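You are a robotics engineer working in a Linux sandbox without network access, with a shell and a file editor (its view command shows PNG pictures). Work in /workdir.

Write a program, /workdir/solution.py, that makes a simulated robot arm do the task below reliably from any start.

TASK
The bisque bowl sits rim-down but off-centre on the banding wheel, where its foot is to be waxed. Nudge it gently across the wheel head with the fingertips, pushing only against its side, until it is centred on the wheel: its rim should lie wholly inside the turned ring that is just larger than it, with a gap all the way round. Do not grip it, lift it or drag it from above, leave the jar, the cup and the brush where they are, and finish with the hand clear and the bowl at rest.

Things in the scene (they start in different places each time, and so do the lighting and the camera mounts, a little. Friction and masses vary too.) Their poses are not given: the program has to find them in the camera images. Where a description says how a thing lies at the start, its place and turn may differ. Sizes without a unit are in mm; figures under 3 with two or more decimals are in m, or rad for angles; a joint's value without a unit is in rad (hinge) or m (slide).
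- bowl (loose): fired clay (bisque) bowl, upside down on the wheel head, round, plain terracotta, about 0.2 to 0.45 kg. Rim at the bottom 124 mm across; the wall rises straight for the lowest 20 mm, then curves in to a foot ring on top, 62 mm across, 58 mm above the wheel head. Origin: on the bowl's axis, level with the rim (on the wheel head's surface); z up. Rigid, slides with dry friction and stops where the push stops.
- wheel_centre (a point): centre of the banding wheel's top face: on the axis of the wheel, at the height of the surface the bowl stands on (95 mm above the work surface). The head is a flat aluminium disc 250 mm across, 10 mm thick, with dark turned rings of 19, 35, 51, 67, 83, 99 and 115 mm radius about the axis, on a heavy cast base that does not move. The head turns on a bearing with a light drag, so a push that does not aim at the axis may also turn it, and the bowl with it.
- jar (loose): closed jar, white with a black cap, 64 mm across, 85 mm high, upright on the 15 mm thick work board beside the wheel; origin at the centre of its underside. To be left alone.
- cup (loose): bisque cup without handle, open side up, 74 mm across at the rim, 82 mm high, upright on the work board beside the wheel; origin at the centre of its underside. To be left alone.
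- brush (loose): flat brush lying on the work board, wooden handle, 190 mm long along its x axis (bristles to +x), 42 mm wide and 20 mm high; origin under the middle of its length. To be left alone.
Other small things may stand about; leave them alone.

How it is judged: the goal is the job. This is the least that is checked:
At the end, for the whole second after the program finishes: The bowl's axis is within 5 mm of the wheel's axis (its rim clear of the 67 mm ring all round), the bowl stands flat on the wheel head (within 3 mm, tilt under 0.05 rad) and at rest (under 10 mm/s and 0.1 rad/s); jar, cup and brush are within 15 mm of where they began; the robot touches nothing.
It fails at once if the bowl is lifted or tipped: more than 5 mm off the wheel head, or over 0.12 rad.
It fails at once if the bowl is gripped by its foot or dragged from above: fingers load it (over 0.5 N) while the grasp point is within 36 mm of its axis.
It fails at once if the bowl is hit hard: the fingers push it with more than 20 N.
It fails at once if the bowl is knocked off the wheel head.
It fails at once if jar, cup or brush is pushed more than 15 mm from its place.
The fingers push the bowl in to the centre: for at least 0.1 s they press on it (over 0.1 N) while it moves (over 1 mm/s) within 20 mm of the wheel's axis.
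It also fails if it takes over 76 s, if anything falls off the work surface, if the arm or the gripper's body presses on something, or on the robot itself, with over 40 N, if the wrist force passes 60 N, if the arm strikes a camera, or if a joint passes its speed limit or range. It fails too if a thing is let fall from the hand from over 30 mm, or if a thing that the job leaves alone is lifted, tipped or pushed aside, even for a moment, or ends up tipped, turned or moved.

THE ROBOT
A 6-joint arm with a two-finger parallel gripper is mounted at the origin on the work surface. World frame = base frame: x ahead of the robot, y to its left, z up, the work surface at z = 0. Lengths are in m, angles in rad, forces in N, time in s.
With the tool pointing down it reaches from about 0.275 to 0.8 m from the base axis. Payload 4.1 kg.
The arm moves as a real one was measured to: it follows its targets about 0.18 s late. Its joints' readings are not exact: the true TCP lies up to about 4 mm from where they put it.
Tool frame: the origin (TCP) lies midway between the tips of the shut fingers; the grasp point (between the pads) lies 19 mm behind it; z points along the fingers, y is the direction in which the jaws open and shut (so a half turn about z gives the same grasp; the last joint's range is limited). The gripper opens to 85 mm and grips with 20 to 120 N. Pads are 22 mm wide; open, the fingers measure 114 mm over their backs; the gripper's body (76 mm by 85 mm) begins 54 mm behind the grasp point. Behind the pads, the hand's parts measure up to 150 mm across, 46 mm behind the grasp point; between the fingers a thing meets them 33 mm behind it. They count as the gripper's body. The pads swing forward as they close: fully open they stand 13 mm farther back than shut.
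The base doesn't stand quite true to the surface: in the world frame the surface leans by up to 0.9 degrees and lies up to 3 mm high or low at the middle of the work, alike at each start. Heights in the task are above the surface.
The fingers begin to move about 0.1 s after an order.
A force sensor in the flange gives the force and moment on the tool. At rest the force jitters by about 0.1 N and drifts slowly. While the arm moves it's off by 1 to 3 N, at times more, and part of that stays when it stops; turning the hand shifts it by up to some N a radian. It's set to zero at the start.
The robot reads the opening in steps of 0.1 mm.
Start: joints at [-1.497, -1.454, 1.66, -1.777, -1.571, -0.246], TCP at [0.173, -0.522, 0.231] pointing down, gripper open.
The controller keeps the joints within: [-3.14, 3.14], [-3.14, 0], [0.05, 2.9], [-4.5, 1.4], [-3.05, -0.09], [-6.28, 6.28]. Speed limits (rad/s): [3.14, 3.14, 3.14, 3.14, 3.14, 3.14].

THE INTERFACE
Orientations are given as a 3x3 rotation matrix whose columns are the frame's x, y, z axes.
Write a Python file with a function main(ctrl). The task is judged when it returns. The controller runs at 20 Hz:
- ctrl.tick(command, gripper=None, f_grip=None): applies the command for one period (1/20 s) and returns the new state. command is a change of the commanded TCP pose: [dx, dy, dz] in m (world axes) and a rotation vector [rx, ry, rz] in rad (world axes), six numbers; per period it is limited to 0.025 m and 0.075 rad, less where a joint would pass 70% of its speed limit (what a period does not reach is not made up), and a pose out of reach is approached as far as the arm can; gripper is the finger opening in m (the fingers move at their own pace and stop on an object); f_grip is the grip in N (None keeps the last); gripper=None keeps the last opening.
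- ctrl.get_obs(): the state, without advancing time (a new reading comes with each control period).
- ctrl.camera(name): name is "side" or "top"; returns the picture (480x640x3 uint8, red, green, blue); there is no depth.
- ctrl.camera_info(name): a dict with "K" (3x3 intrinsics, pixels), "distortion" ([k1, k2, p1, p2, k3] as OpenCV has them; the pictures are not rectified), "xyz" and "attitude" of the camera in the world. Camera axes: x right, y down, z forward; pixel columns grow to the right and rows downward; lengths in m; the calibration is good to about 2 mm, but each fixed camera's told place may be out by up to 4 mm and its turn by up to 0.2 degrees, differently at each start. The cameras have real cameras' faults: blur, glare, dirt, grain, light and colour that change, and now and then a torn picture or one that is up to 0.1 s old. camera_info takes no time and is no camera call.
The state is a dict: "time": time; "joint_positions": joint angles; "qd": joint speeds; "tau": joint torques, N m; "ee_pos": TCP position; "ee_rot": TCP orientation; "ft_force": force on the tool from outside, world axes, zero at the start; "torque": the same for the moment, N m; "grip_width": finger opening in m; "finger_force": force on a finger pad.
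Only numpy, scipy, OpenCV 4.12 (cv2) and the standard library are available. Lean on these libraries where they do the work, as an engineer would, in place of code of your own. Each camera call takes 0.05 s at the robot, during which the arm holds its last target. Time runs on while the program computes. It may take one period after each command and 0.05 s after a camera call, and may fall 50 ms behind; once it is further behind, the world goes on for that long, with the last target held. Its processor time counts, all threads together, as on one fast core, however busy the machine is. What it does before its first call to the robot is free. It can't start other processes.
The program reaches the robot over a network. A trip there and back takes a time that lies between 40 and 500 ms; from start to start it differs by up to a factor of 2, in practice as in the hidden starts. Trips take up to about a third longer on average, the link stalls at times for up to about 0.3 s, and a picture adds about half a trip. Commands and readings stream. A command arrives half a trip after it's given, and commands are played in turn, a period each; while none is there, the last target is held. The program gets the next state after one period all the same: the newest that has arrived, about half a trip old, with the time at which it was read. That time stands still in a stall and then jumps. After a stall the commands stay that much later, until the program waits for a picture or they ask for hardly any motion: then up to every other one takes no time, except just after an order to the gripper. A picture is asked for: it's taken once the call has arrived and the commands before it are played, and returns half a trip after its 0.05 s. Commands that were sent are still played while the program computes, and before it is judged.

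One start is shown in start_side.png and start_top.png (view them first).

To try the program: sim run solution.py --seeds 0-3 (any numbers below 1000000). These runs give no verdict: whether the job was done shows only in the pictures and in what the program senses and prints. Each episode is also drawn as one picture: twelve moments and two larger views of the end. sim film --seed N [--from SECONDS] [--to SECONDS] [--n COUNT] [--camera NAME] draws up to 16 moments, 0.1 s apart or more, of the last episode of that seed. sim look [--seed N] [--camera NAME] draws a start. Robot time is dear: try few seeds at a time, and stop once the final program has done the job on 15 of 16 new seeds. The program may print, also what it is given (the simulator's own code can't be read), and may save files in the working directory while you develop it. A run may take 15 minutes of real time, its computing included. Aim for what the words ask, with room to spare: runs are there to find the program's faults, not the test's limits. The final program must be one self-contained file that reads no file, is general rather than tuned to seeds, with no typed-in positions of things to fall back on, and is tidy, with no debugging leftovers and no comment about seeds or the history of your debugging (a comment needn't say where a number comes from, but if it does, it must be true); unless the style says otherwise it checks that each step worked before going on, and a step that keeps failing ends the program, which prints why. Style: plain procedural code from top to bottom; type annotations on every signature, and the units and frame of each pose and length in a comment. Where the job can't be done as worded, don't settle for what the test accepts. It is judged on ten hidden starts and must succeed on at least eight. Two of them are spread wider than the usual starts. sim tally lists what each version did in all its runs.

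View /workdir/start_side.png

View /workdir/start_top.png

```bash
cd /workdir; ls -la; sim --help; sim run --help; sim look --help; sim film --help; python3 -V; nproc
```

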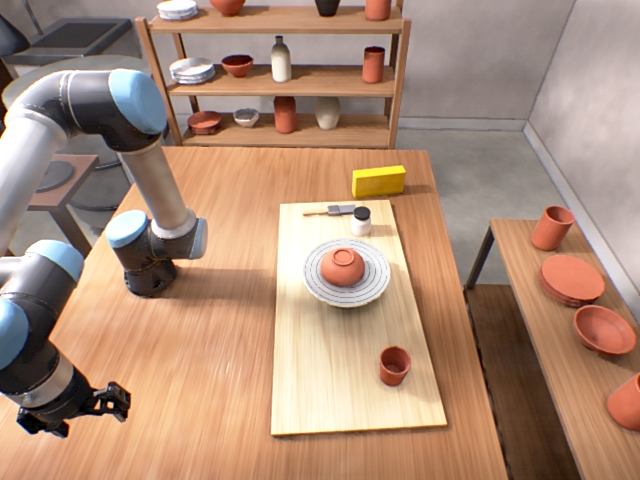

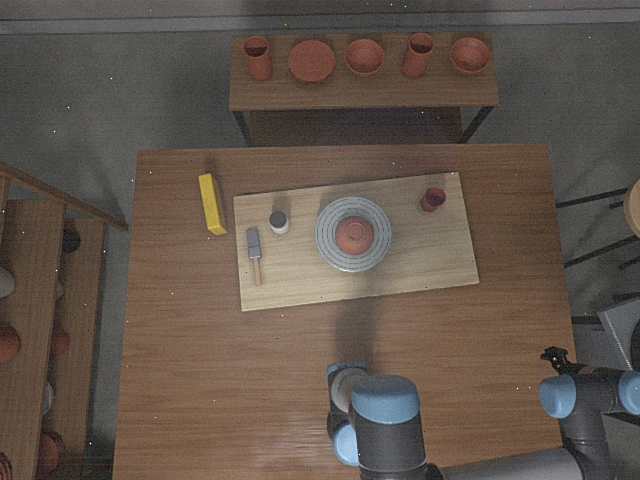

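```text
total 920
drwxr-xr-x  3 agent agent   4096 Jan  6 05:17 .
drwxr-xr-x 23 root  root    4096 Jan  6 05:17 ..
drwxr-xr-x  2 agent agent   4096 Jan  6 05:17 pics
-rw-r--r--  1 agent agent 395875 Jan  1  1970 start_side.png
-rw-r--r--  1 agent agent 531874 Jan  1  1970 start_top.png
usage: sim [-h] {run,look,film,tally} ...

positional arguments:
  {run,look,film,tally}

options:
  -h, --help            show this help message and exit
usage: sim run [-h] [--seeds SEEDS] [--film] program

positional arguments:
  program

options:
  -h, --help     show this help message and exit
  --seeds SEEDS
  --film
usage: sim look [-h] [--seed SEED] [--camera CAMERA]

options:
  -h, --help       show this help message and exit
  --seed SEED
  --camera CAMERA
usage: sim film [-h] [--seed SEED] [--from START] [--to STOP] [--n N]
                [--camera CAMERA]

options:
  -h, --help       show this help message and exit
  --seed SEED
  --from START
  --to STOP
  --n N
  --camera CAMERA
Python 3.13.15
4
```

```bash
cd /workdir; mkdir -p data; cat > probe.py <<'E'
import numpy as np, pickle, time, os
def main(ctrl):
    d={'obs':ctrl.get_obs()}
    for c in ('top','side'):
        d[c+'_info']=ctrl.camera_info(c)
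        d[c]=[]
    for i in range(4):
        for c in ('top','side'):
            d[c].append(ctrl.camera(c))
        print(ctrl.get_obs()['time'])
    print(d['obs'],d['top_info'],d['side_info'])
    n=len(os.listdir('/workdir/data'))
    pickle.dump(d,open('/workdir/data/p%d_%d.pkl'%(n,int(d['top'][0].sum())),'wb'))
E
sim run probe.py --seeds 0-1; ls data pics; sim look --seed 2; sim tally
```

```text
seed 0: ran (6.07 s)
  peaks (forces smoothed over 0.04 s; joint_speed as a share of its limit): {'wrist_N': 0.02, 'joint_speed': 0.0}
  printed:
    0.9667
    2.15
    3.375
    4.5583
    {'time': 0.0, 'joint_positions': array([-1.49712 , -1.453512,  1.660032, -1.777296, -1.5708  , -0.246144]), 'qd': array([ 0.00052939, -0.00028422, -0.00080739, -0.00020157, -0.00076059,
           -0.00017723]), 'tau': array([-3.11921521e-01, -2.71274786e+01, -2.27521429e+01, -2.55838601e+00,
           -1.37156315e-02,  9.03046784e-03]), 'ee_pos': array([ 0.17289861, -0.52208559,  0.23129665]), 'ee_rot': array([[ 3.14396003e-01, -9.49291922e-01, -5.15948923e-06],
           [-9.49291922e-01, -3.14396003e-01,  2.00012674e-05],
           [-2.06091644e-05, -1.39045708e-06, -1.00000000e+00]]), 'ft_force': array([0., 0., 0.]), 'torque': array([-6.49132155e-05, -9.13349680e-04,  5.52494720e-04]), 'finger_force': 0.0, 'grip_width': 0.085386} {'K': array([[392.13,   0.  , 325.23],
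           [  0.  , 391.63, 247.35],
           [  0.  ,   0.  ,   1.  ]]), 'distortion': array([-0.04974,  0.06047,  0.00043,  0.00074, -0.02034]), 'xyz': array([0.32079415, 0.03341452, 1.32169639]), 'attitude': array([[-0.0058622 , -0.98382804,  0.17901962],
           [-0.99991973,  0.007778  ,  0.01000162],
           [-0.01123228, -0.17894662, -0.98379467]])} {'K': array([[390.7 ,   0.  , 324.14],
           [  0.  , 390.15, 242.49],
           [  0.  ,   0.  ,   1.  ]]), 'distortion': array([-0.05513,  0.06234, -0.00062,  0.00087, -0.02063]), 'xyz': array([ 0.56466058, -0.73573551,  0.91427216]), 'attitude': array([[ 0.99936771,  0.0321312 , -0.01522393],
           [ 0.03376674, -0.72359888,  0.68939428],
           [ 0.01113505, -0.68947244, -0.72422632]])}
seed 1: ran (6.59 s)
  peaks (forces smoothed over 0.04 s; joint_speed as a share of its limit): {'wrist_N': 0.02, 'joint_speed': 0.0}
  printed:
    1.0583
    2.4167
    3.775
    5.0917
    {'time': 0.0, 'joint_positions': array([-1.497096, -1.453488,  1.660008, -1.77732 , -1.570788, -0.246084]), 'qd': array([-0.00016222,  0.00020331, -0.00065989,  0.00017305,  0.00116394,
            0.00069543]), 'tau': array([-3.07000079e-01, -2.71572386e+01, -2.27409104e+01, -2.55501566e+00,
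            1.13629387e-02,  2.10866534e-02]), 'ee_pos': array([ 0.17291564, -0.52209785,  0.23129786]), 'ee_rot': array([[ 3.14361829e-01, -9.49303240e-01,  8.57466205e-06],
           [-9.49303240e-01, -3.14361829e-01, -3.05010158e-06],
           [ 5.59101776e-06, -7.18111895e-06, -1.00000000e+00]]), 'ft_force': array([0., 0., 0.]), 'torque': array([0.01058624, 0.00705709, 0.00398901]), 'finger_force': 0.0, 'grip_width': 0.085386} {'K': array([[392.13,   0.  , 325.23],
           [  0.  , 391.63, 247.35],
           [  0.  ,   0.  ,   1.  ]]), 'distortion': array([-0.04974,  0.06047,  0.00043,  0.00074, -0.02034]), 'xyz': array([0.30478635, 0.04261524, 1.34505646]), 'attitude': array([[-0.0202343 , -0.98245809,  0.18538253],
           [-0.99967963,  0.02270116,  0.0111937 ],
           [-0.01520574, -0.18509664, -0.98260268]])} {'K': array([[390.7 ,   0.  , 324.14],
           [  0.  , 390.15, 242.49],
           [  0.  ,   0.  ,   1.  ]]), 'distortion': array([-0.05513,  0.06234, -0.00062,  0.00087, -0.02063]), 'xyz': array([ 0.56375625, -0.72105595,  0.92971128]), 'attitude': array([[ 0.99984919, -0.00331459, -0.01704759],
           [ 0.00919107, -0.73188827,  0.68136266],
           [-0.01473537, -0.68141659, -0.73174743]])}
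2 run
data:
p0_110731516.pkl
p1_107649009.pkl

pics:
picture: /workdir/pics/look_1.png
version 1, probe.py: 2 runs, on seeds 0-1; peak wrist force 0 N, highest fall 0 mm, largest shift of a thing to be left alone 0 mm
The program as it stands hasn't run.
```

View /workdir/pics/look_1.png

```bash
cd /workdir; cat > v.py <<'E'
import pickle,glob,cv2,numpy as np
rows=[]
for f in sorted(glob.glob('data/p*.pkl')):
    d=pickle.load(open(f,'rb'))
    for c in('top','side'):
        r=[]
        for im in d[c][:3]:
            x,y=(350,235) if c=='top' else (345,272)
            r.append(cv2.resize(im[y-60:y+60,x-75:x+75,::-1],None,fx=3.5,fy=3.5,interpolation=cv2.INTER_CUBIC))
        rows.append(np.hstack(r))
cv2.imwrite('v.png',np.vstack(rows))
E
python3 v.py; python3 -c "
import cv2;print(cv2.imread('/workdir/pics/look_1.png').shape)"; python3 -c "import matplotlib; print('mpl')"
```

View /workdir/v.png

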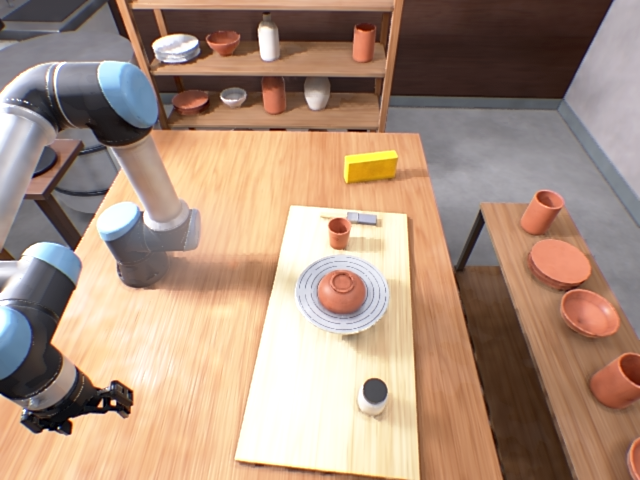

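```text
(480, 640, 3)
Traceback (most recent call last):
  File "<string>", line 1, in <module>
    import matplotlib; print('mpl')
    ^^^^^^^^^^^^^^^^^
ModuleNotFoundError: No module named 'matplotlib'
```

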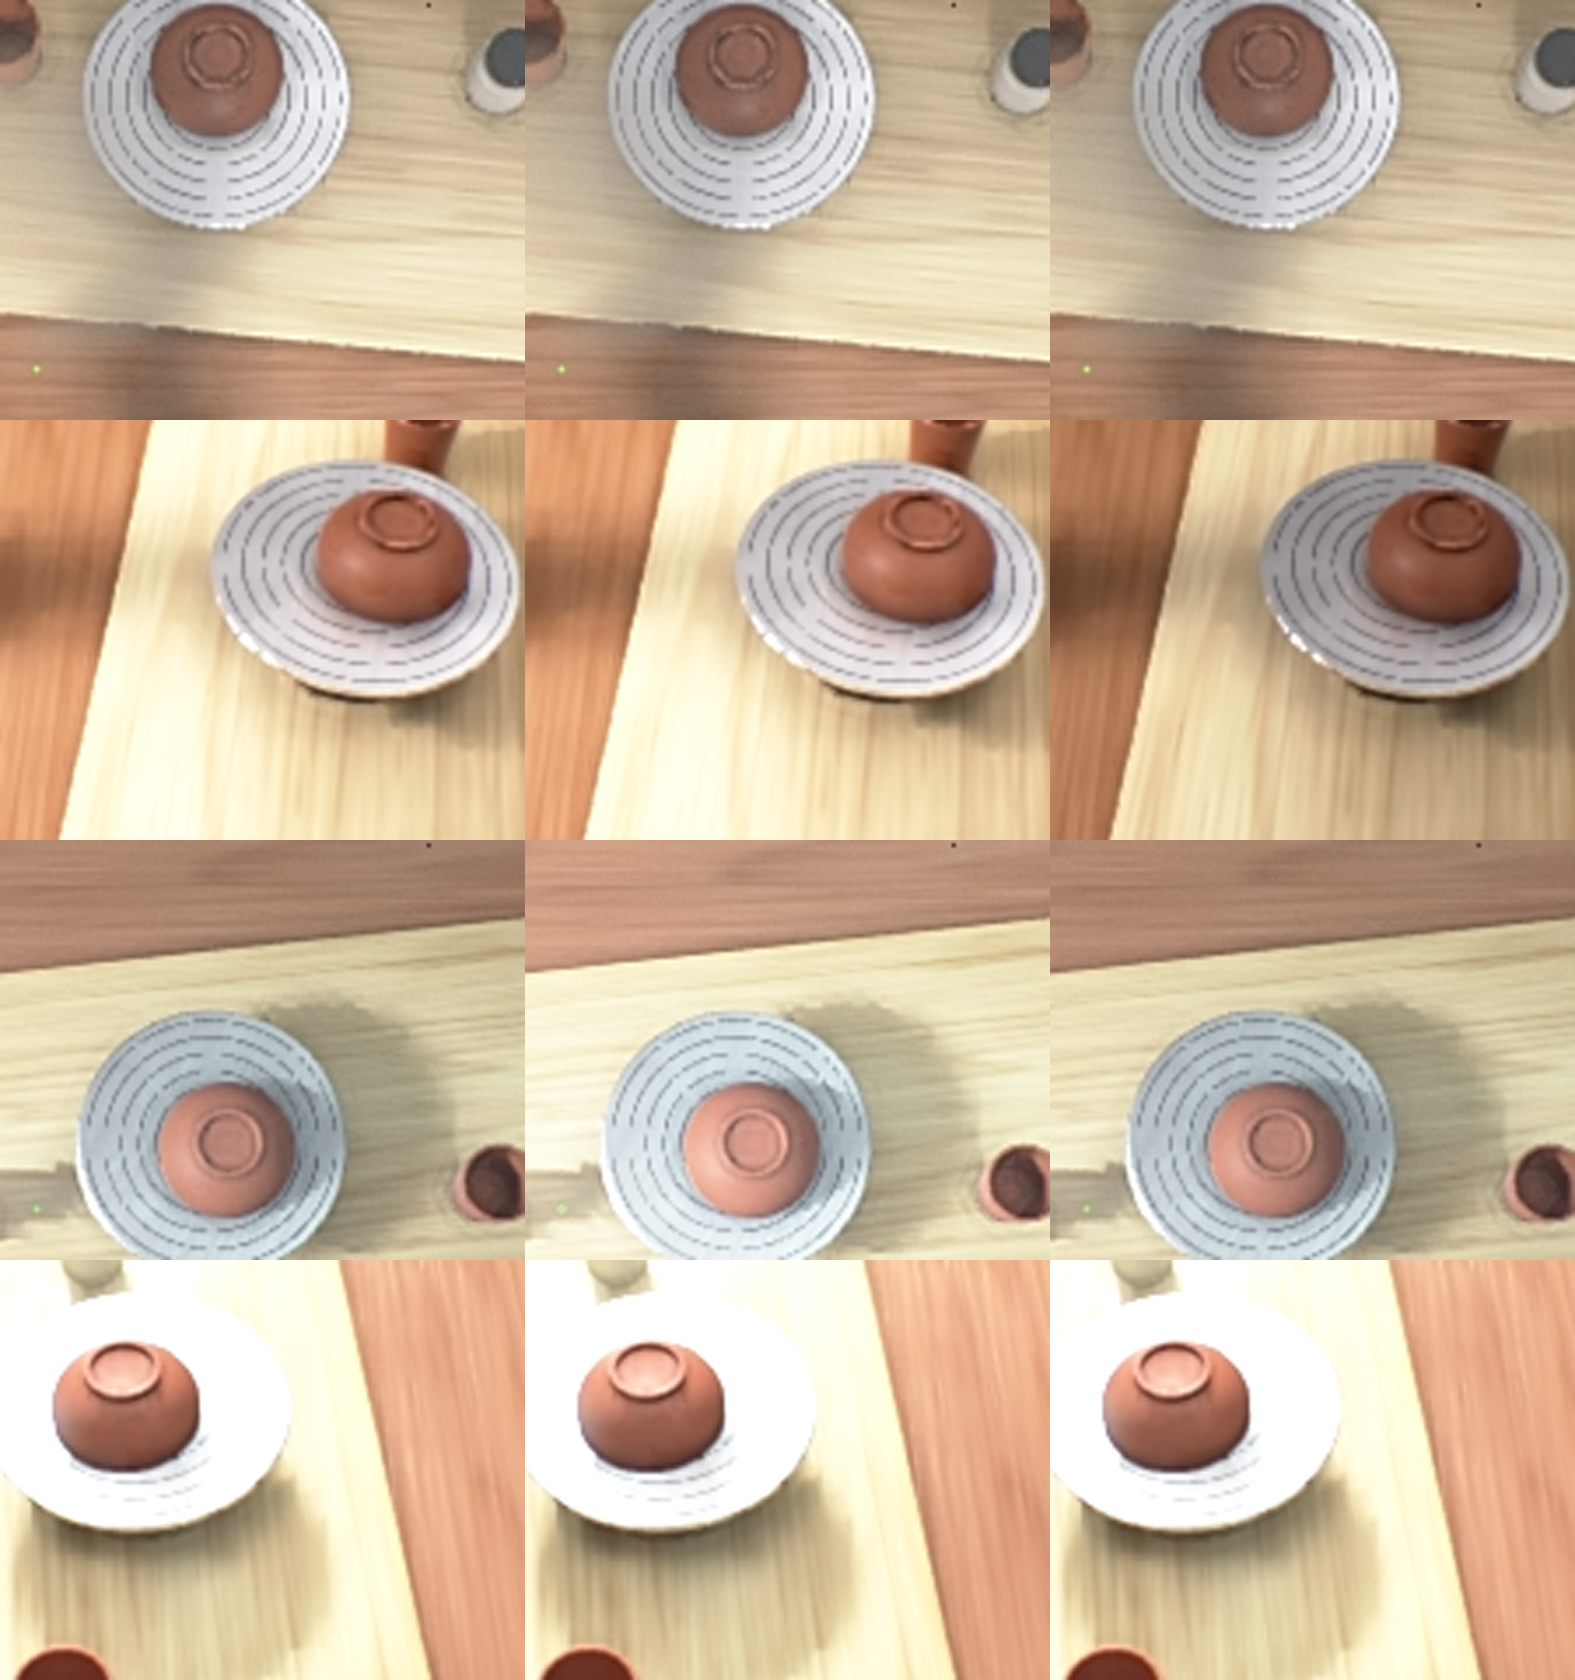

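```bash
cd /workdir; mkdir -p looks; for s in $(seq 2 25); do for c in top side; do p=$(sim look --seed $s --camera $c | awk '/picture/{print $2}'); cp $p looks/${c}_$s.png; done; done; cat > v.py <<'E'
import cv2,numpy as np
for c in('top','side'):
    t=[]
    for s in range(2,26):
        im=cv2.imread(f'looks/{c}_{s}.png')
        x,y=(345,235) if c=='top' else (345,280)
        t.append(cv2.resize(im[y-100:y+100,x-140:x+140],None,fx=1.4,fy=1.4,interpolation=cv2.INTER_CUBIC))
    cv2.imwrite(f'v_{c}.png',np.vstack([np.hstack(t[i:i+4]) for i in range(0,24,4)]))
E
python3 v.py; sim tally
```

View /workdir/v_top.png

View /workdir/v_side.png

```text
version 1, probe.py: 2 runs, on seeds 0-1; peak wrist force 0 N, highest fall 0 mm, largest shift of a thing to be left alone 0 mm
The program as it stands hasn't run.
```

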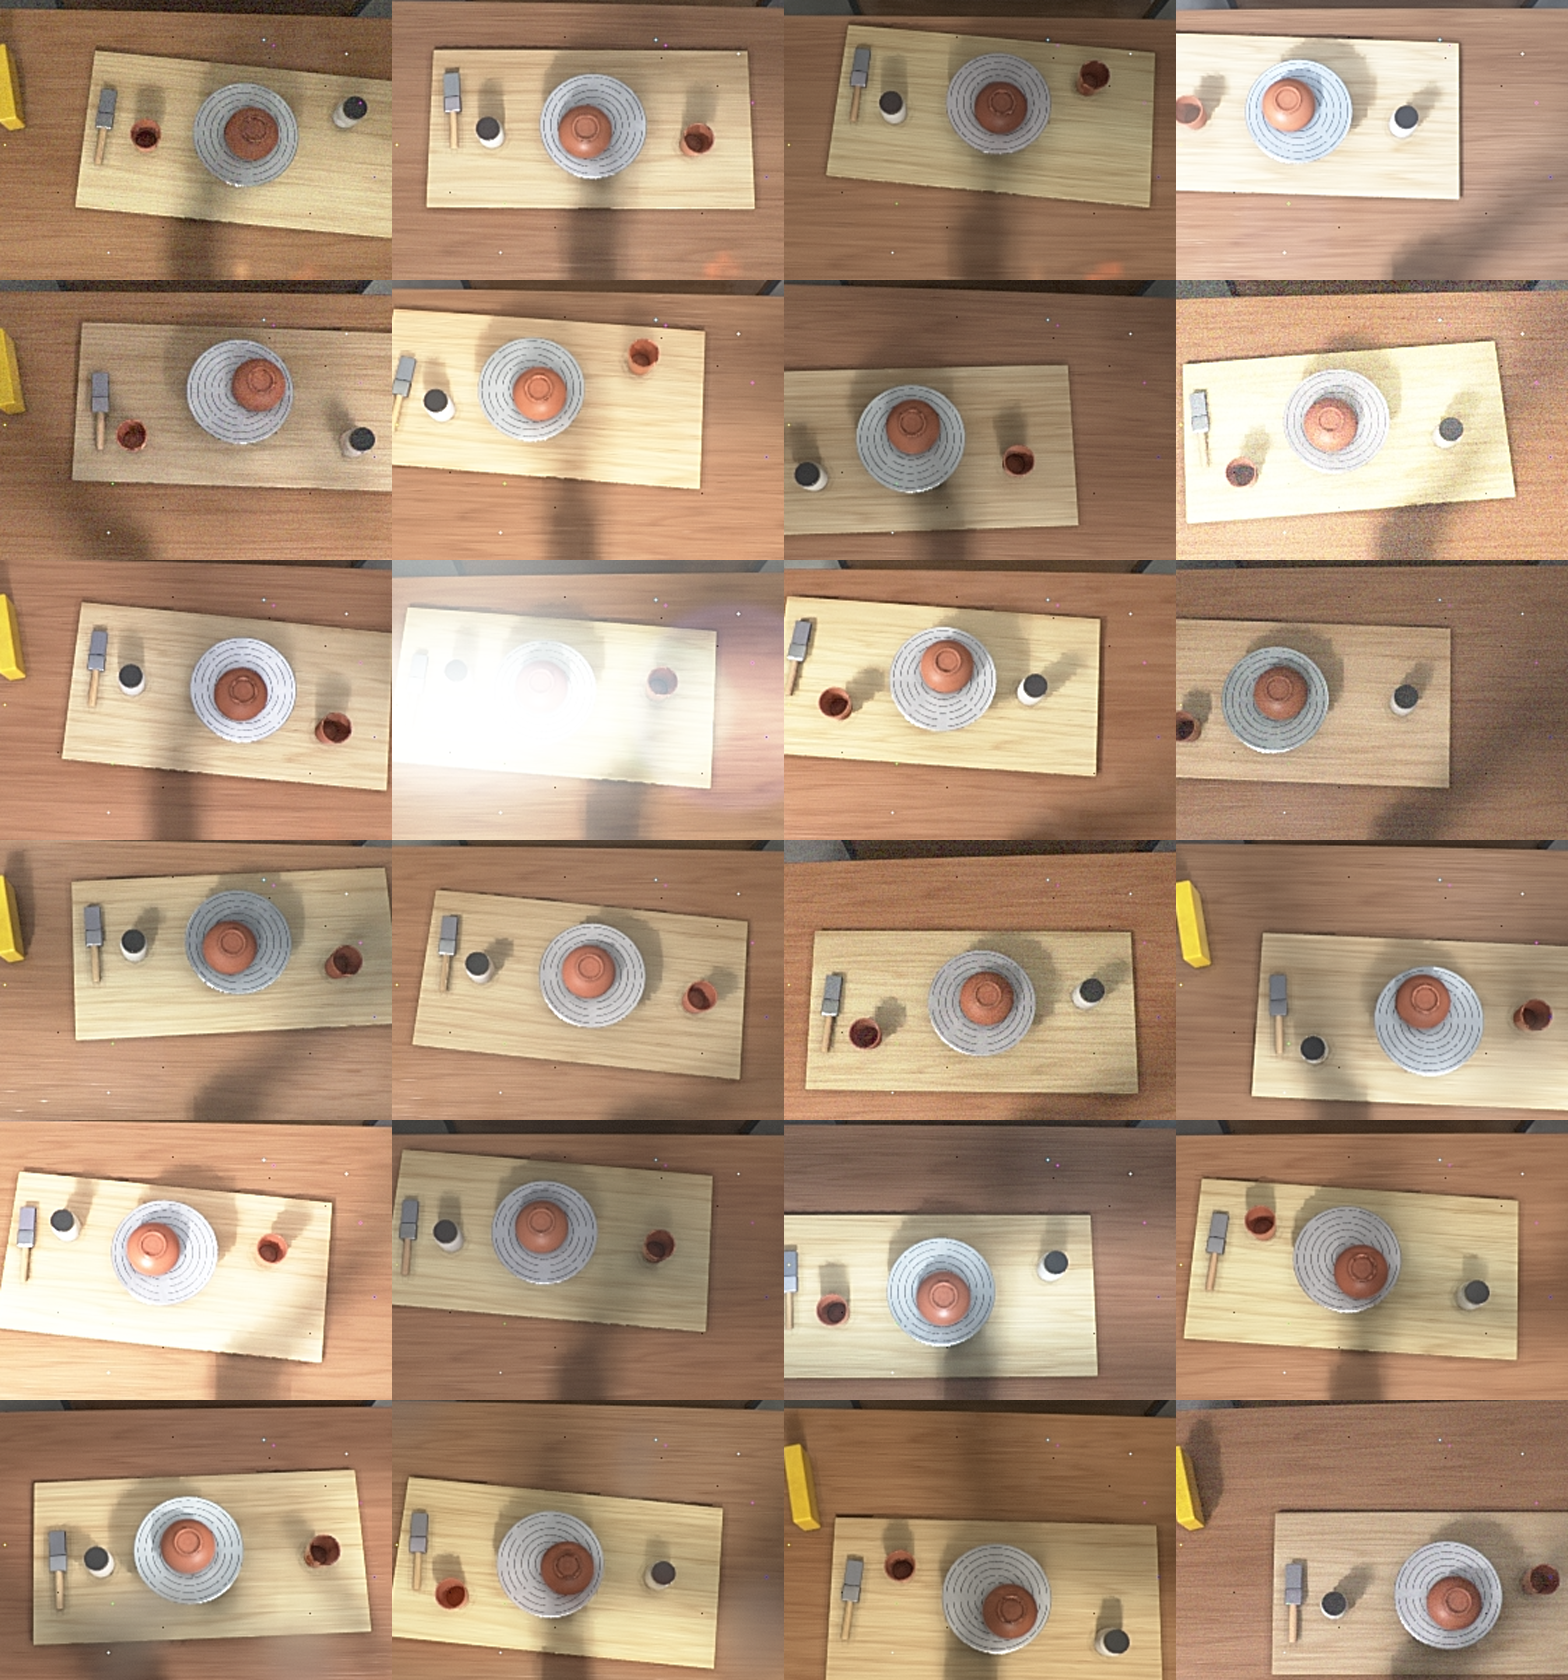

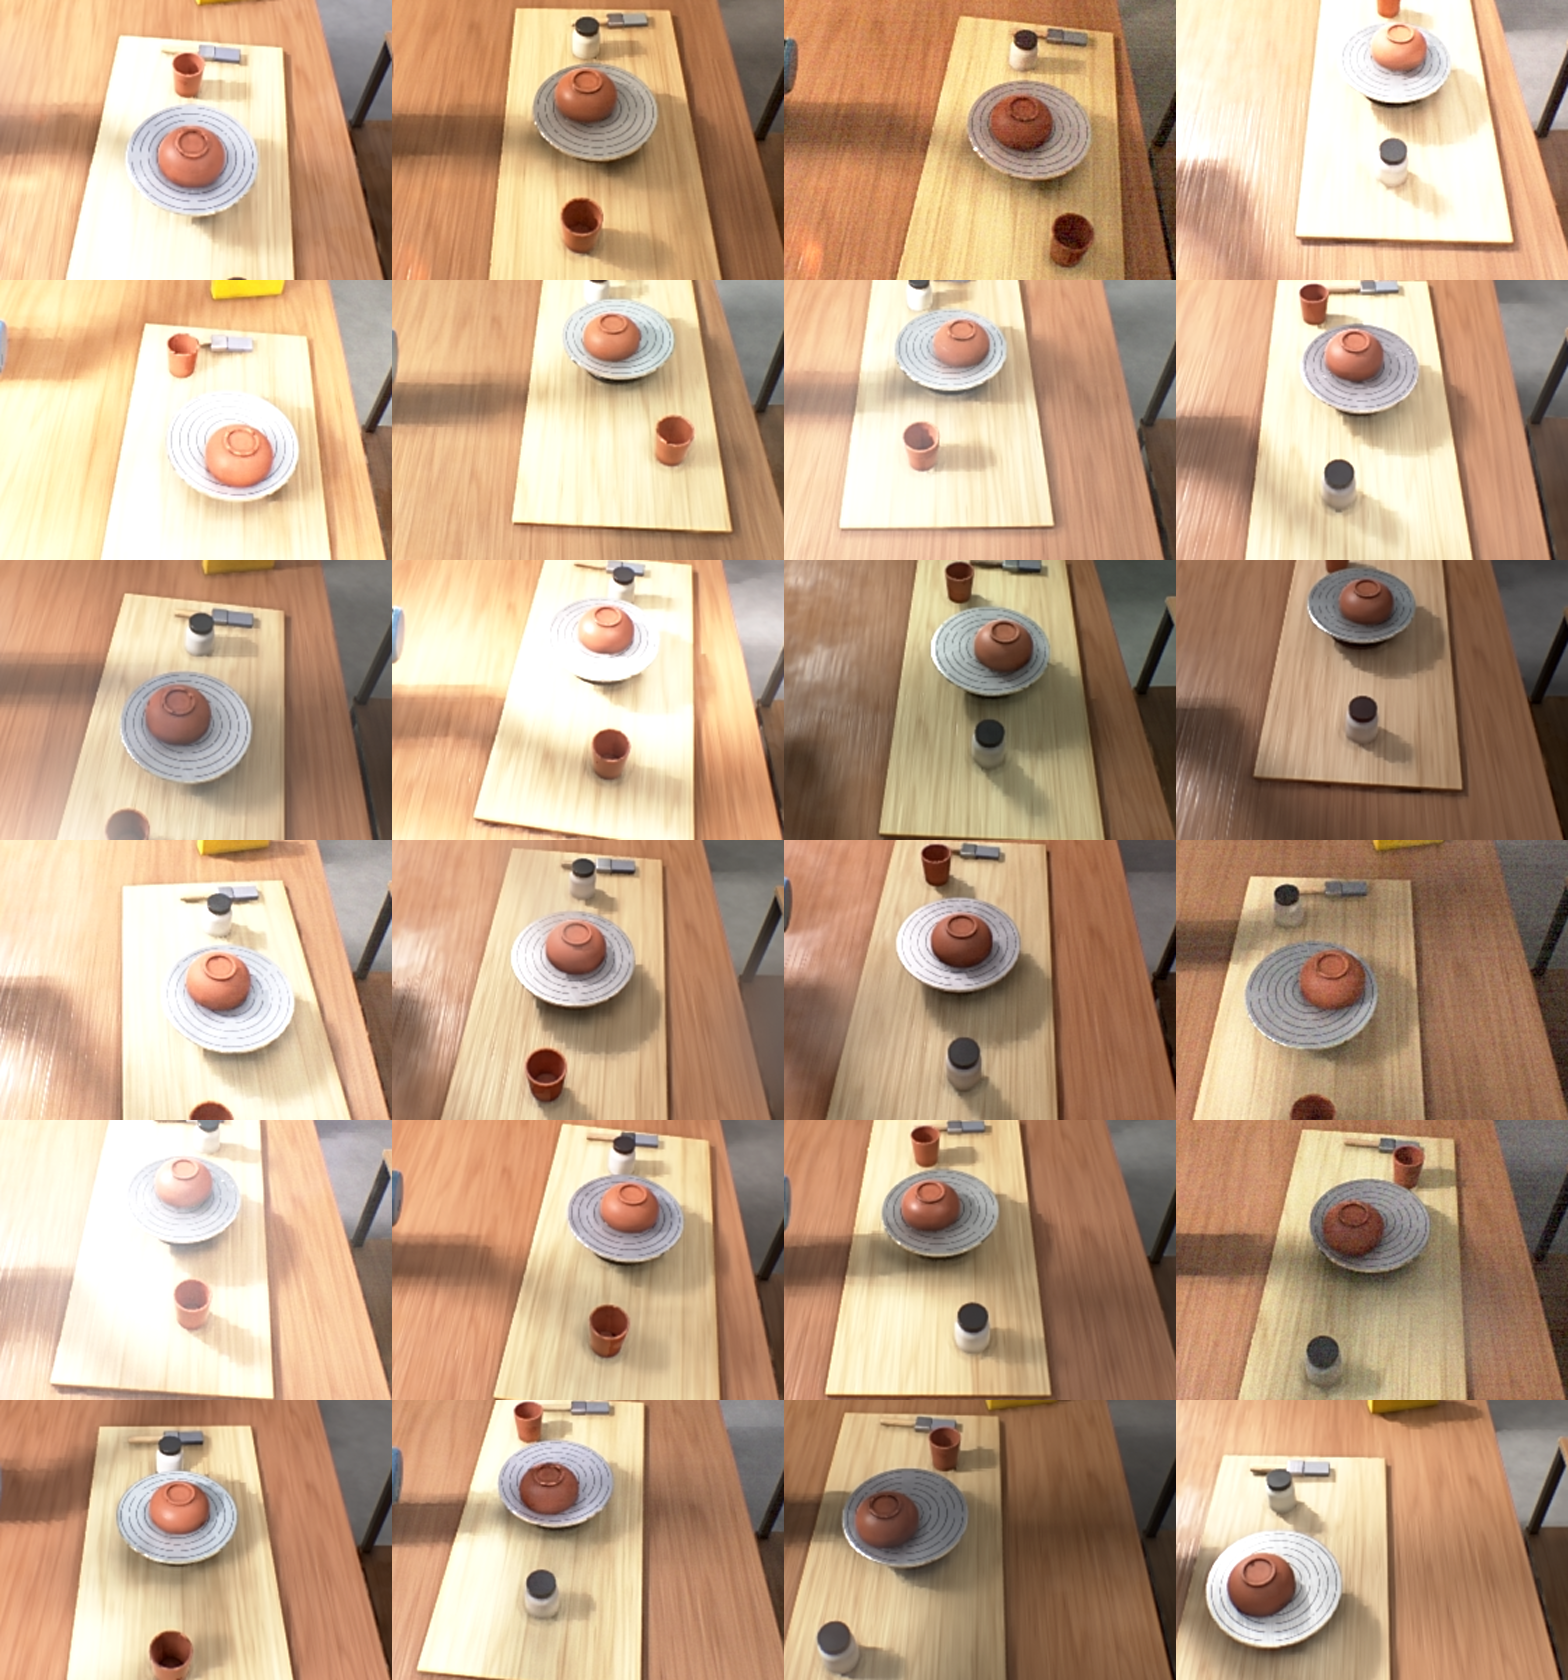

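```bash
cd /workdir; cat > vis.py <<'E'
import cv2
import numpy as np
from scipy.optimize import least_squares

HEAD_Z = 0.095
RING_FIRST, RING_PITCH = 0.019, 0.016
BOWL_R = 0.062
BOWL_PROFILE = [(0.062, 0.0), (0.062, 0.020), (0.0605, 0.027), (0.057, 0.034), (0.051, 0.041), (0.043, 0.047), (0.031, 0.058)]
SEARCH_X, SEARCH_Y, SEARCH_STEP = (0.20, 0.95), (-0.50, 0.50), 0.003

def project(cam, points):
    rot = cam["attitude"].T
    pixels, _ = cv2.projectPoints(np.asarray(points, float).reshape(-1, 3), cv2.Rodrigues(rot)[0], -rot @ cam["xyz"], cam["K"], cam["distortion"])
    return pixels.reshape(-1, 2)

def to_head_plane(cam, pixels):
    flat = cv2.undistortPoints(np.asarray(pixels, float).reshape(-1, 1, 2), cam["K"], cam["distortion"]).reshape(-1, 2)
    rays = np.column_stack([flat, np.ones(len(flat))]) @ cam["attitude"].T
    return cam["xyz"][:2] + rays[:, :2] * (HEAD_Z - cam["xyz"][2]) / rays[:, 2:]

def circle(centre, radius, height, count):
    a = np.linspace(0, 2*np.pi, count, endpoint=False)
    return np.column_stack([centre[0]+radius*np.cos(a), centre[1]+radius*np.sin(a), np.full(count, HEAD_Z+height)])

def bowl_pixels(cam, bowl):
    return project(cam, np.vstack([circle(bowl, r, h, 144) for r, h in BOWL_PROFILE]))

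def redness(picture):
    rgb = picture.astype(np.float32)
    return rgb[..., 0] - rgb[..., 1]

def bowl_score_map(cam, picture):
    xs, ys = np.arange(*SEARCH_X, SEARCH_STEP), np.arange(*SEARCH_Y, SEARCH_STEP)
    gx, gy = np.meshgrid(xs, ys)
    where = project(cam, np.dstack([gx, gy, np.full_like(gx, HEAD_Z)])).reshape(*gx.shape, 2).astype(np.float32)
    plan = cv2.remap(redness(picture), where, None, cv2.INTER_LINEAR, borderMode=cv2.BORDER_REPLICATE)
    middle = np.array([xs.mean(), ys.mean()])
    half = 40
    outline = (to_head_plane(cam, bowl_pixels(cam, middle)) - middle) / SEARCH_STEP + half
    shape = np.zeros((2*half+1,)*2, np.uint8)
    cv2.fillConvexPoly(shape, cv2.convexHull(np.round(outline).astype(np.int32)), 1)
    mask = cv2.dilate(shape, cv2.getStructuringElement(cv2.MORPH_ELLIPSE, (17, 17))).astype(np.float32)
    kernel = mask * (shape - shape.sum()/mask.sum())
    kernel = (kernel/np.linalg.norm(kernel)).astype(np.float32)
    total = cv2.filter2D(plan, -1, mask)
    spread = cv2.filter2D(plan**2, -1, mask) - total**2/mask.sum()
    return cv2.filter2D(plan, -1, kernel)/np.sqrt(np.maximum(spread, 0) + 4*mask.sum())

def find_bowl(cams, pictures):
    maps = [bowl_score_map(c, p) for c, p in zip(cams, pictures)]
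    score = sum(np.maximum(m, 0)**2 for m in maps)
    row, col = np.unravel_index(score.argmax(), score.shape)
    return np.array([SEARCH_X[0]+col*SEARCH_STEP, SEARCH_Y[0]+row*SEARCH_STEP]), [m[row, col] for m in maps]

def fit_bowl(cam, picture, guess, dbg=None):
    red = cv2.GaussianBlur(redness(picture), (0, 0), 0.6)
    a = np.linspace(0, 2*np.pi, 72, endpoint=False)
    normals = np.column_stack([np.cos(a), np.sin(a)])
    bowl = guess.copy()
    for reach in (7.0, 3.0, 2.5):
        cloud = bowl_pixels(cam, bowl)
        outline = cloud[np.argmax(normals @ cloud.T, axis=1)]
        steps = np.arange(-reach, reach+0.01, 0.25)
        where = (outline[:, None] + steps[None, :, None]*normals[:, None]).astype(np.float32)
        profile = cv2.remap(red, where, None, cv2.INTER_CUBIC)
        fall = profile[:, :-4] - profile[:, 4:]
        peak = fall.max(axis=1)
        weight = np.maximum(fall - 0.5*peak[:, None], 0) * (np.abs(np.arange(fall.shape[1]) - fall.argmax(axis=1)[:, None]) <= 6)
        seen = peak > max(1.0, 0.3*np.median(peak))
        if seen.sum() < 30:
            return None
        shift = (weight[seen] @ steps[2:-2]) / weight[seen].sum(axis=1)
        probe = project(cam, np.append(bowl, HEAD_Z+0.02) + np.array([[0,0,0],[1e-3,0,0],[0,1e-3,0]]))
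        design = np.column_stack([normals[seen] @ (probe[1:]-probe[0]).T, np.ones(seen.sum())])
        fit = least_squares(lambda p: design @ p - shift, np.zeros(3), lambda p: design.copy(), loss="soft_l1", f_scale=0.3)
        bowl += fit.x[:2]*1e-3
    scatter = 1.48*np.median(np.abs(fit.fun))
    cov = scatter**2*np.linalg.inv(design.T @ design)[:2, :2]*1e-6*6
    if dbg is not None: dbg.update(dil=fit.x[2], sc=scatter, n=seen.sum(), res=fit.fun, seen=seen, outline=outline, peak=np.median(peak))
    return bowl, cov

def fit_wheel(cam, picture, bowl, guess=None, dbg=None):
    box = project(cam, circle(bowl, 0.2, 0, 16))
    x0, y0 = np.maximum(box.min(axis=0).astype(int), 0)
    x1, y1 = box.max(axis=0).astype(int)
    grey = picture[y0:y1, x0:x1].astype(np.float32).mean(axis=2)
    grey = cv2.GaussianBlur(grey, (0,0), 0.5)
    dark = cv2.morphologyEx(grey, cv2.MORPH_BLACKHAT, np.ones((3, 3), np.uint8))
    dark = dark - cv2.GaussianBlur(dark, (0,0), 2.0)
    dark /= np.sqrt(cv2.GaussianBlur(dark**2, (0,0), 4.0) + 1.0)
    covered = np.zeros(grey.shape, np.uint8)
    cv2.fillConvexPoly(covered, cv2.convexHull(np.round(bowl_pixels(cam, bowl) - (x0, y0)).astype(np.int32)), 1)
    covered = cv2.dilate(covered, cv2.getStructuringElement(cv2.MORPH_ELLIPSE, (7, 7)))
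    dark[covered > 0] = 0
    # coarse
    step=0.002
    g = np.arange(-100, 101)*step
    gx, gy = np.meshgrid(g+bowl[0], g+bowl[1])
    where = (project(cam, np.dstack([gx, gy, np.full_like(gx, HEAD_Z)])) - (x0, y0)).reshape(*gx.shape, 2).astype(np.float32)
    plan = cv2.remap(dark, where, None, cv2.INTER_LINEAR)
    r = np.hypot(*np.meshgrid(g[40:-40], g[40:-40]))
    rings = (np.cos(2*np.pi*(r-RING_FIRST)/RING_PITCH)*(r < 0.119)).astype(np.float32)
    score = cv2.matchTemplate(plan, rings, cv2.TM_CCORR)
    row, col = np.unravel_index(score.argmax(), score.shape)
    wheel = bowl + (np.array([col, row])-40)*step
    rows, cols = np.nonzero(covered == 0)
    points = to_head_plane(cam, np.column_stack([cols+x0, rows+y0]))
    on = np.linalg.norm(points-wheel, axis=1) < 0.119
    points, values = points[on], dark[rows[on], cols[on]]
    k = 2*np.pi/RING_PITCH
    for _ in range(5):
        r = np.linalg.norm(points-wheel, axis=1)
        out = (points-wheel)/r[:, None]
        phase = k*(r-RING_FIRST)
        pull = out*(values*np.sin(phase)*k)[:, None]
        stiff = (out.T*(values*np.cos(phase)*k*k)) @ out
        if np.linalg.eigvalsh(stiff)[0] <= 0: return None
        wheel = wheel + np.linalg.solve(stiff, pull.sum(axis=0))
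    sector = ((np.arctan2(out[:,1], out[:,0])+np.pi)/(2*np.pi)*24).astype(int) % 24
    sums = np.array([pull[sector == s].sum(axis=0) for s in range(24)])
    inv = np.linalg.inv(stiff)
    cov = inv @ sums.T @ sums @ inv
    q = np.corrcoef(values, np.cos(phase))[0,1]
    if dbg is not None: dbg.update(q=q)
    return wheel, cov
E
cat > t.py <<'E'
import pickle,glob,time,sys,cv2,numpy as np
from vis import *
np.set_printoptions(precision=2,suppress=True,linewidth=200)
sets=[]
for f in sorted(glob.glob('data/p*.pkl')):
    d=pickle.load(open(f,'rb')); cams=[d['top_info'],d['side_info']]
    for i in range(3): sets.append((f[5:7],cams,[d['top'][i],d['side'][i]]))
for s in range(2,26): sets.append((s,cams,[cv2.imread(f'looks/{c}_{s}.png')[...,::-1].copy() for c in('top','side')]))
tiles=[]
for n,cams,pics in sets:
    t=time.process_time()
    g,sc=find_bowl(cams,pics); t1=time.process_time()-t
    print(n,g*1e3,np.array(sc),'%.2f'%t1)
    for c,p in zip(cams,pics):
        if isinstance(n,int): g,_=find_bowl([c],[p])
        D={};t=time.process_time();b=fit_bowl(c,p,g,D)
        if b is None: print('   nobowl');continue
        w=fit_wheel(c,p,b[0],dbg=D)
        if w is None: print('   nowheel');continue
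        print('    w',w[0]*1e3,'off',(b[0]-w[0])*1e3,'sb',np.sqrt(np.diag(b[1]))*1e3,'sw',np.sqrt(np.diag(w[1]))*1e3,'dil %.2f sc %.2f n %d pk %.0f q %.2f t %.2f'%(D['dil'],D['sc'],D['n'],D['peak'],D['q'],time.process_time()-t))
        if n in('p0','p1'): print('      ',D['res'][::3])
E
python3 t.py
```

```text
p0 [713.   7.] [0.91 0.89] 0.09
    w [694.46   8.83] off [21.16 -0.11] sb [0.17 0.17] sw [0.08 0.06] dil -0.65 sc 0.13 n 72 pk 12 q 0.71 t 0.02
       [-0.17 -0.28 -0.03 -0.06  0.04  0.09  0.07  0.2   0.2   0.08 -0.06 -0.03 -0.01 -0.07 -0.31 -0.01  0.02  0.05  0.1   0.11  0.23  0.22  0.01 -0.01]
    w [689.39   7.8 ] off [20.95  1.18] sb [0.15 0.2 ] sw [0.11 0.23] dil -0.69 sc 0.13 n 72 pk 15 q 0.72 t 0.02
       [-0.16 -0.32 -0.01 -0.05  0.09 -0.03 -0.06 -0.04  0.12 -0.04 -0.08  0.02 -0.02 -0.16  0.1  -0.14  0.06  0.08 -0.33  0.07  0.23  0.25  0.09  0.  ]
p0 [713.   7.] [0.91 0.89] 0.06
    w [694.45   8.82] off [21.08 -0.15] sb [0.22 0.21] sw [0.07 0.06] dil -0.63 sc 0.16 n 72 pk 12 q 0.71 t 0.02
       [-0.23 -0.21  0.   -0.11  0.01  0.17  0.2   0.01  0.29  0.04 -0.1  -0.16 -0.09 -0.05 -0.24  0.02 -0.04  0.16  0.13 -0.02  0.21  0.15 -0.12  0.02]
    w [689.4    7.81] off [20.9   1.14] sb [0.15 0.21] sw [0.11 0.23] dil -0.68 sc 0.13 n 72 pk 15 q 0.72 t 0.02
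       [-0.09 -0.38 -0.11  0.03 -0.04  0.02 -0.01  0.11  0.12 -0.03 -0.26  0.12 -0.06 -0.19  0.11 -0.11  0.06  0.09 -0.36  0.06  0.26  0.18  0.09 -0.02]
p0 [713.  10.] [0.91 0.89] 0.06
    w [694.44   8.83] off [21.18 -0.1 ] sb [0.23 0.22] sw [0.08 0.06] dil -0.64 sc 0.17 n 72 pk 11 q 0.71 t 0.02
       [-0.13 -0.23 -0.08 -0.05  0.01  0.17  0.17  0.34  0.09 -0.02  0.01 -0.04 -0.06 -0.13 -0.2  -0.04  0.    0.06  0.18  0.02  0.24  0.2   0.03  0.03]
    w [689.39   7.79] off [20.94  1.16] sb [0.17 0.22] sw [0.12 0.23] dil -0.68 sc 0.14 n 72 pk 12 q 0.72 t 0.01
       [-0.08 -0.32 -0.08  0.02  0.09  0.07  0.    0.08  0.04 -0.07 -0.01  0.16 -0.03 -0.2  -0.25 -0.08  0.17  0.04 -0.4   0.11  0.3   0.13  0.04 -0.07]
p1 [488.  13.] [0.89 0.78] 0.06
    w [496.02  26.65] off [ -9.44 -13.5 ] sb [0.22 0.22] sw [0.11 0.1 ] dil -0.35 sc 0.17 n 72 pk 18 q 0.69 t 0.02
       [-0.13 -0.27  0.    0.11  0.33  0.31  0.11  0.05 -0.08  0.02 -0.17 -0.18 -0.19 -0.11 -0.09 -0.08  0.01  0.23  0.2   0.28 -0.11  0.03  0.03 -0.18]
    w [504.8   -1.71] off [-11.76   5.01] sb [0.07 0.09] sw [0.95 0.56] dil -1.37 sc 0.06 n 72 pk 24 q 0.25 t 0.02
       [-0.18 -0.   -0.    0.08  0.03  0.09  0.04 -0.06 -0.06  0.12  0.14  0.01  0.01  0.03 -0.06  0.01  0.05  0.17  0.03  0.13 -0.12  0.05 -0.04 -0.22]
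p1 [488.  13.] [0.9  0.78] 0.06
    w [496.04  26.6 ] off [ -9.5 -13.3] sb [0.26 0.25] sw [0.11 0.11] dil -0.31 sc 0.20 n 72 pk 20 q 0.68 t 0.02
       [-0.18 -0.25  0.03  0.15  0.31  0.34  0.14  0.12 -0.02  0.04 -0.12 -0.17 -0.26 -0.14 -0.14 -0.05  0.06  0.26  0.27  0.25  0.01 -0.01 -0.07 -0.2 ]
    w [504.77  -1.51] off [-11.76   4.69] sb [0.08 0.11] sw [1.   0.57] dil -1.39 sc 0.07 n 72 pk 21 q 0.24 t 0.02
       [-0.18 -0.05 -0.01  0.11  0.08  0.    0.04 -0.02 -0.03  0.14  0.09 -0.06 -0.01  0.01 -0.09 -0.    0.03  0.16 -0.01  0.14 -0.12  0.06 -0.03 -0.22]
p1 [488.  13.] [0.89 0.78] 0.06
    w [496.01  26.64] off [ -9.47 -13.53] sb [0.29 0.28] sw [0.11 0.11] dil -0.35 sc 0.22 n 72 pk 17 q 0.68 t 0.02
       [-0.21 -0.16  0.01  0.14  0.29  0.25  0.18  0.02 -0.09  0.02 -0.11 -0.21 -0.2  -0.11  0.06  0.11 -0.02  0.2   0.24  0.26 -0.03  0.   -0.1  -0.15]
    w [504.8   -1.65] off [-11.77   4.98] sb [0.07 0.09] sw [0.97 0.56] dil -1.37 sc 0.06 n 72 pk 24 q 0.25 t 0.02
       [-0.19  0.02 -0.04  0.15  0.04 -0.02  0.01  0.04 -0.02  0.12  0.09 -0.04  0.01  0.02 -0.06  0.02  0.05  0.17  0.05  0.14 -0.11  0.05 -0.04 -0.24]
2 [ 590. -134.] [0.91 0.89] 0.06
    w [ 594.46 -123.87] off [ -2.77 -11.94] sb [0.27 0.27] sw [0.25 0.38] dil -0.53 sc 0.20 n 72 pk 14 q 0.62 t 0.02
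    w [ 592.09 -115.01] off [ -1.94 -11.86] sb [0.18 0.23] sw [0.33 0.38] dil -0.58 sc 0.18 n 72 pk 23 q 0.62 t 0.02
3 [596.   7.] [0.86 0.64] 0.06
    w [618.16 -20.4 ] off [-18.98  19.87] sb [0.15 0.14] sw [0.29 0.21] dil -0.37 sc 0.11 n 72 pk 17 q 0.67 t 0.02
    w [617.58   1.67] off [-19.61  23.5 ] sb [0.22 0.3 ] sw [0.25 0.22] dil -0.34 sc 0.19 n 72 pk 15 q 0.66 t 0.02
4 [662. -56.] [0.86 0.57] 0.06
    w [672.5  -53.69] off [-17.05  -3.17] sb [0.17 0.17] sw [0.25 0.25] dil -0.71 sc 0.13 n 72 pk 10 q 0.67 t 0.02
    w [697.34 -42.92] off [-16.63  -2.13] sb [0.17 0.22] sw [1.2  0.78] dil -1.09 sc 0.15 n 72 pk 14 q 0.42 t 0.02
5 [668. 184.] [0.91 0.49] 0.06
    w [657.46 164.17] off [10.38 22.01] sb [0.42 0.41] sw [0.42 0.38] dil -0.08 sc 0.31 n 72 pk 22 q 0.61 t 0.02
    w [655.97 146.52] off [ 9.41 18.88] sb [0.35 0.49] sw [0.25 0.19] dil -0.84 sc 0.24 n 59 pk 18 q 0.64 t 0.02
6 [ 665. -161.] [0.85 0.65] 0.06
    w [ 650.2  -112.21] off [  9.75 -42.6 ] sb [0.35 0.34] sw [0.43 0.24] dil -0.31 sc 0.25 n 72 pk 15 q 0.63 t 0.02
    w [ 666.73 -127.75] off [  7.31 -41.52] sb [0.19 0.23] sw [0.7  0.76] dil -0.96 sc 0.19 n 72 pk 24 q 0.43 t 0.02
7 [647. 109.] [0.92 0.49] 0.06
    w [662.94 125.5 ] off [-17.96 -21.12] sb [0.15 0.15] sw [0.38 0.39] dil -0.11 sc 0.11 n 72 pk 23 q 0.63 t 0.02
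    w [672.66 156.34] off [-16.14 -21.63] sb [0.21 0.3 ] sw [0.18 0.11] dil -0.72 sc 0.17 n 72 pk 21 q 0.72 t 0.02
8 [566. 145.] [0.9  0.62] 0.06
    w [543.03 155.16] off [24.5  -6.76] sb [0.18 0.17] sw [0.47 0.51] dil -0.13 sc 0.13 n 72 pk 14 q 0.58 t 0.02
    w [543.89 124.85] off [21.28 -7.35] sb [0.14 0.2 ] sw [0.51 0.47] dil -0.98 sc 0.11 n 72 pk 17 q 0.50 t 0.02
9 [569.  88.] [0.89 0.87] 0.06
    w [583.69  76.64] off [-13.55  12.85] sb [0.29 0.28] sw [0.13 0.13] dil -0.26 sc 0.21 n 72 pk 17 q 0.66 t 0.02
    w [578.98  67.23] off [-12.27  14.59] sb [0.34 0.48] sw [0.37 0.34] dil -0.61 sc 0.28 n 72 pk 15 q 0.62 t 0.02
10 [ 578. -116.] [0.79 0.67] 0.06
    w [ 607.1  -118.41] off [-16.89   8.26] sb [0.12 0.11] sw [0.1  0.19] dil -0.57 sc 0.09 n 72 pk 18 q 0.67 t 0.02
    w [ 580.21 -131.35] off [-14.84   9.54] sb [0.18 0.22] sw [0.81 0.53] dil -0.98 sc 0.17 n 72 pk 14 q 0.53 t 0.02
11 [641. 100.] [0.36 0.77] 0.06
    w [607.37  97.5 ] off [5.96 2.9 ] sb [0.45 0.4 ] sw [0.13 0.14] dil -0.56 sc 0.27 n 59 pk 2 q 0.55 t 0.02
    w [622.28 103.52] off [20.05 -8.13] sb [0.16 0.23] sw [1.68 1.73] dil -1.18 sc 0.13 n 72 pk 19 q 0.25 t 0.02
12 [656.  64.] [0.85 0.79] 0.06
    w [636.41  79.07] off [ 25.32 -10.71] sb [0.29 0.28] sw [0.37 0.3 ] dil -0.24 sc 0.21 n 72 pk 19 q 0.63 t 0.02
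    w [627.33  60.19] off [23.84 -9.1 ] sb [0.15 0.21] sw [0.38 0.27] dil -0.80 sc 0.13 n 72 pk 13 q 0.63 t 0.02
13 [596. 202.] [0.87 0.81] 0.06
    w [590.23 220.68] off [ 10.63 -15.99] sb [0.26 0.25] sw [0.36 0.27] dil -0.32 sc 0.19 n 72 pk 16 q 0.65 t 0.02
    w [584.17 201.23] off [  9.94 -16.38] sb [0.19 0.29] sw [1.03 1.  ] dil -0.81 sc 0.15 n 72 pk 13 q 0.38 t 0.02
14 [650. -89.] [0.9  0.78] 0.06
    w [ 674.14 -109.99] off [-18.73  22.37] sb [0.14 0.13] sw [0.6  0.37] dil -0.18 sc 0.10 n 72 pk 19 q 0.59 t 0.02
    w [ 658.75 -111.36] off [-17.23  20.07] sb [0.23 0.29] sw [0.52 0.37] dil -0.96 sc 0.21 n 72 pk 19 q 0.56 t 0.02
15 [584.  -5.] [0.76 0.82] 0.06
    w [594.85 -17.32] off [4.22 8.74] sb [0.2 0.2] sw [0.06 0.06] dil -0.51 sc 0.15 n 72 pk 19 q 0.70 t 0.02
    w [574.22 -13.91] off [3.31 7.64] sb [0.25 0.34] sw [0.68 0.34] dil -0.94 sc 0.22 n 72 pk 14 q 0.50 t 0.02
16 [536. -20.] [0.9  0.26] 0.06
    w [529.4   -9.23] off [  6.46 -11.32] sb [0.16 0.16] sw [0.09 0.06] dil -0.39 sc 0.12 n 72 pk 16 q 0.66 t 0.02
    w [559.47  22.51] off [  5.63 -10.31] sb [0.19 0.25] sw [0.23 0.28] dil -0.58 sc 0.16 n 72 pk 13 q 0.67 t 0.02
17 [ 524. -119.] [0.9  0.53] 0.06
    w [ 484.46 -135.72] off [41.   14.35] sb [0.19 0.19] sw [0.2  0.21] dil -0.22 sc 0.15 n 72 pk 17 q 0.68 t 0.02
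    w [ 484.8  -104.72] off [40.02 16.87] sb [0.23 0.29] sw [0.2 0.2] dil -0.46 sc 0.22 n 72 pk 16 q 0.67 t 0.02
18 [605.  94.] [0.89 0.41] 0.06
    w [603.58  66.93] off [ 3.74 25.01] sb [0.33 0.32] sw [0.17 0.09] dil -0.17 sc 0.24 n 72 pk 22 q 0.67 t 0.02
    w [575.21  93.47] off [ 2.98 25.03] sb [0.59 0.77] sw [0.2  0.21] dil -0.61 sc 0.41 n 61 pk 11 q 0.64 t 0.02
19 [662. 100.] [0.92 0.18] 0.06
    w [653.35  93.63] off [8.38 5.61] sb [0.12 0.12] sw [0.23 0.18] dil -0.43 sc 0.09 n 72 pk 14 q 0.67 t 0.02
    w [683.95  44.2 ] off [4.48 1.02] sb [0.19 0.26] sw [1.39 0.91] dil -1.11 sc 0.16 n 72 pk 19 q 0.34 t 0.02
20 [491.  76.] [0.89 0.6 ] 0.06
    w [511.12  85.45] off [-19.45  -5.89] sb [0.14 0.14] sw [0.25 0.19] dil -0.27 sc 0.11 n 72 pk 19 q 0.68 t 0.02
    w [519.54  57.28] off [-18.03  -5.64] sb [0.17 0.23] sw [0.75 0.87] dil -0.93 sc 0.14 n 72 pk 15 q 0.41 t 0.02
21 [554.  16.] [0.89 0.55] 0.06
    w [588.78  51.77] off [-36.45 -32.28] sb [0.16 0.16] sw [0.34 0.29] dil -0.22 sc 0.12 n 72 pk 14 q 0.64 t 0.02
    w [598.16  20.21] off [-33.92 -28.15] sb [0.25 0.33] sw [0.17 0.14] dil -0.82 sc 0.22 n 72 pk 12 q 0.66 t 0.02
22 [566.   7.] [0.9  0.73] 0.06
    w [559.37  10.51] off [5.93 2.12] sb [0.21 0.21] sw [0.81 0.81] dil -0.05 sc 0.16 n 72 pk 19 q 0.48 t 0.02
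    w [564.66  -6.4 ] off [ 3.91 -1.95] sb [0.14 0.18] sw [1.3  0.46] dil -1.12 sc 0.12 n 72 pk 22 q 0.32 t 0.02
23 [518.  43.] [0.87 0.89] 0.06
    w [528.82  81.72] off [-14.66 -39.17] sb [0.11 0.11] sw [0.07 0.11] dil -0.49 sc 0.08 n 72 pk 13 q 0.69 t 0.02
    w [535.39  81.96] off [-11.97 -38.15] sb [0.19 0.26] sw [0.46 0.31] dil -0.89 sc 0.16 n 72 pk 16 q 0.61 t 0.02
24 [413. -65.] [0.86 0.45] 0.06
    w [446.5  -41.04] off [-33.61 -27.24] sb [0.13 0.13] sw [0.13 0.08] dil -0.42 sc 0.10 n 72 pk 12 q 0.71 t 0.02
    w [453.14 -11.59] off [-34.27 -26.24] sb [0.19 0.25] sw [0.3 0.5] dil -0.41 sc 0.17 n 72 pk 10 q 0.62 t 0.02
25 [ 413. -188.] [0.76 0.66] 0.06
    w [ 450.53 -177.93] off [-21.49  -9.76] sb [0.16 0.16] sw [0.23 0.31] dil -0.70 sc 0.13 n 72 pk 15 q 0.65 t 0.02
    w [ 420.52 -177.5 ] off [-19.07 -10.27] sb [0.14 0.16] sw [0.65 0.64] dil -1.21 sc 0.14 n 72 pk 16 q 0.46 t 0.02
```

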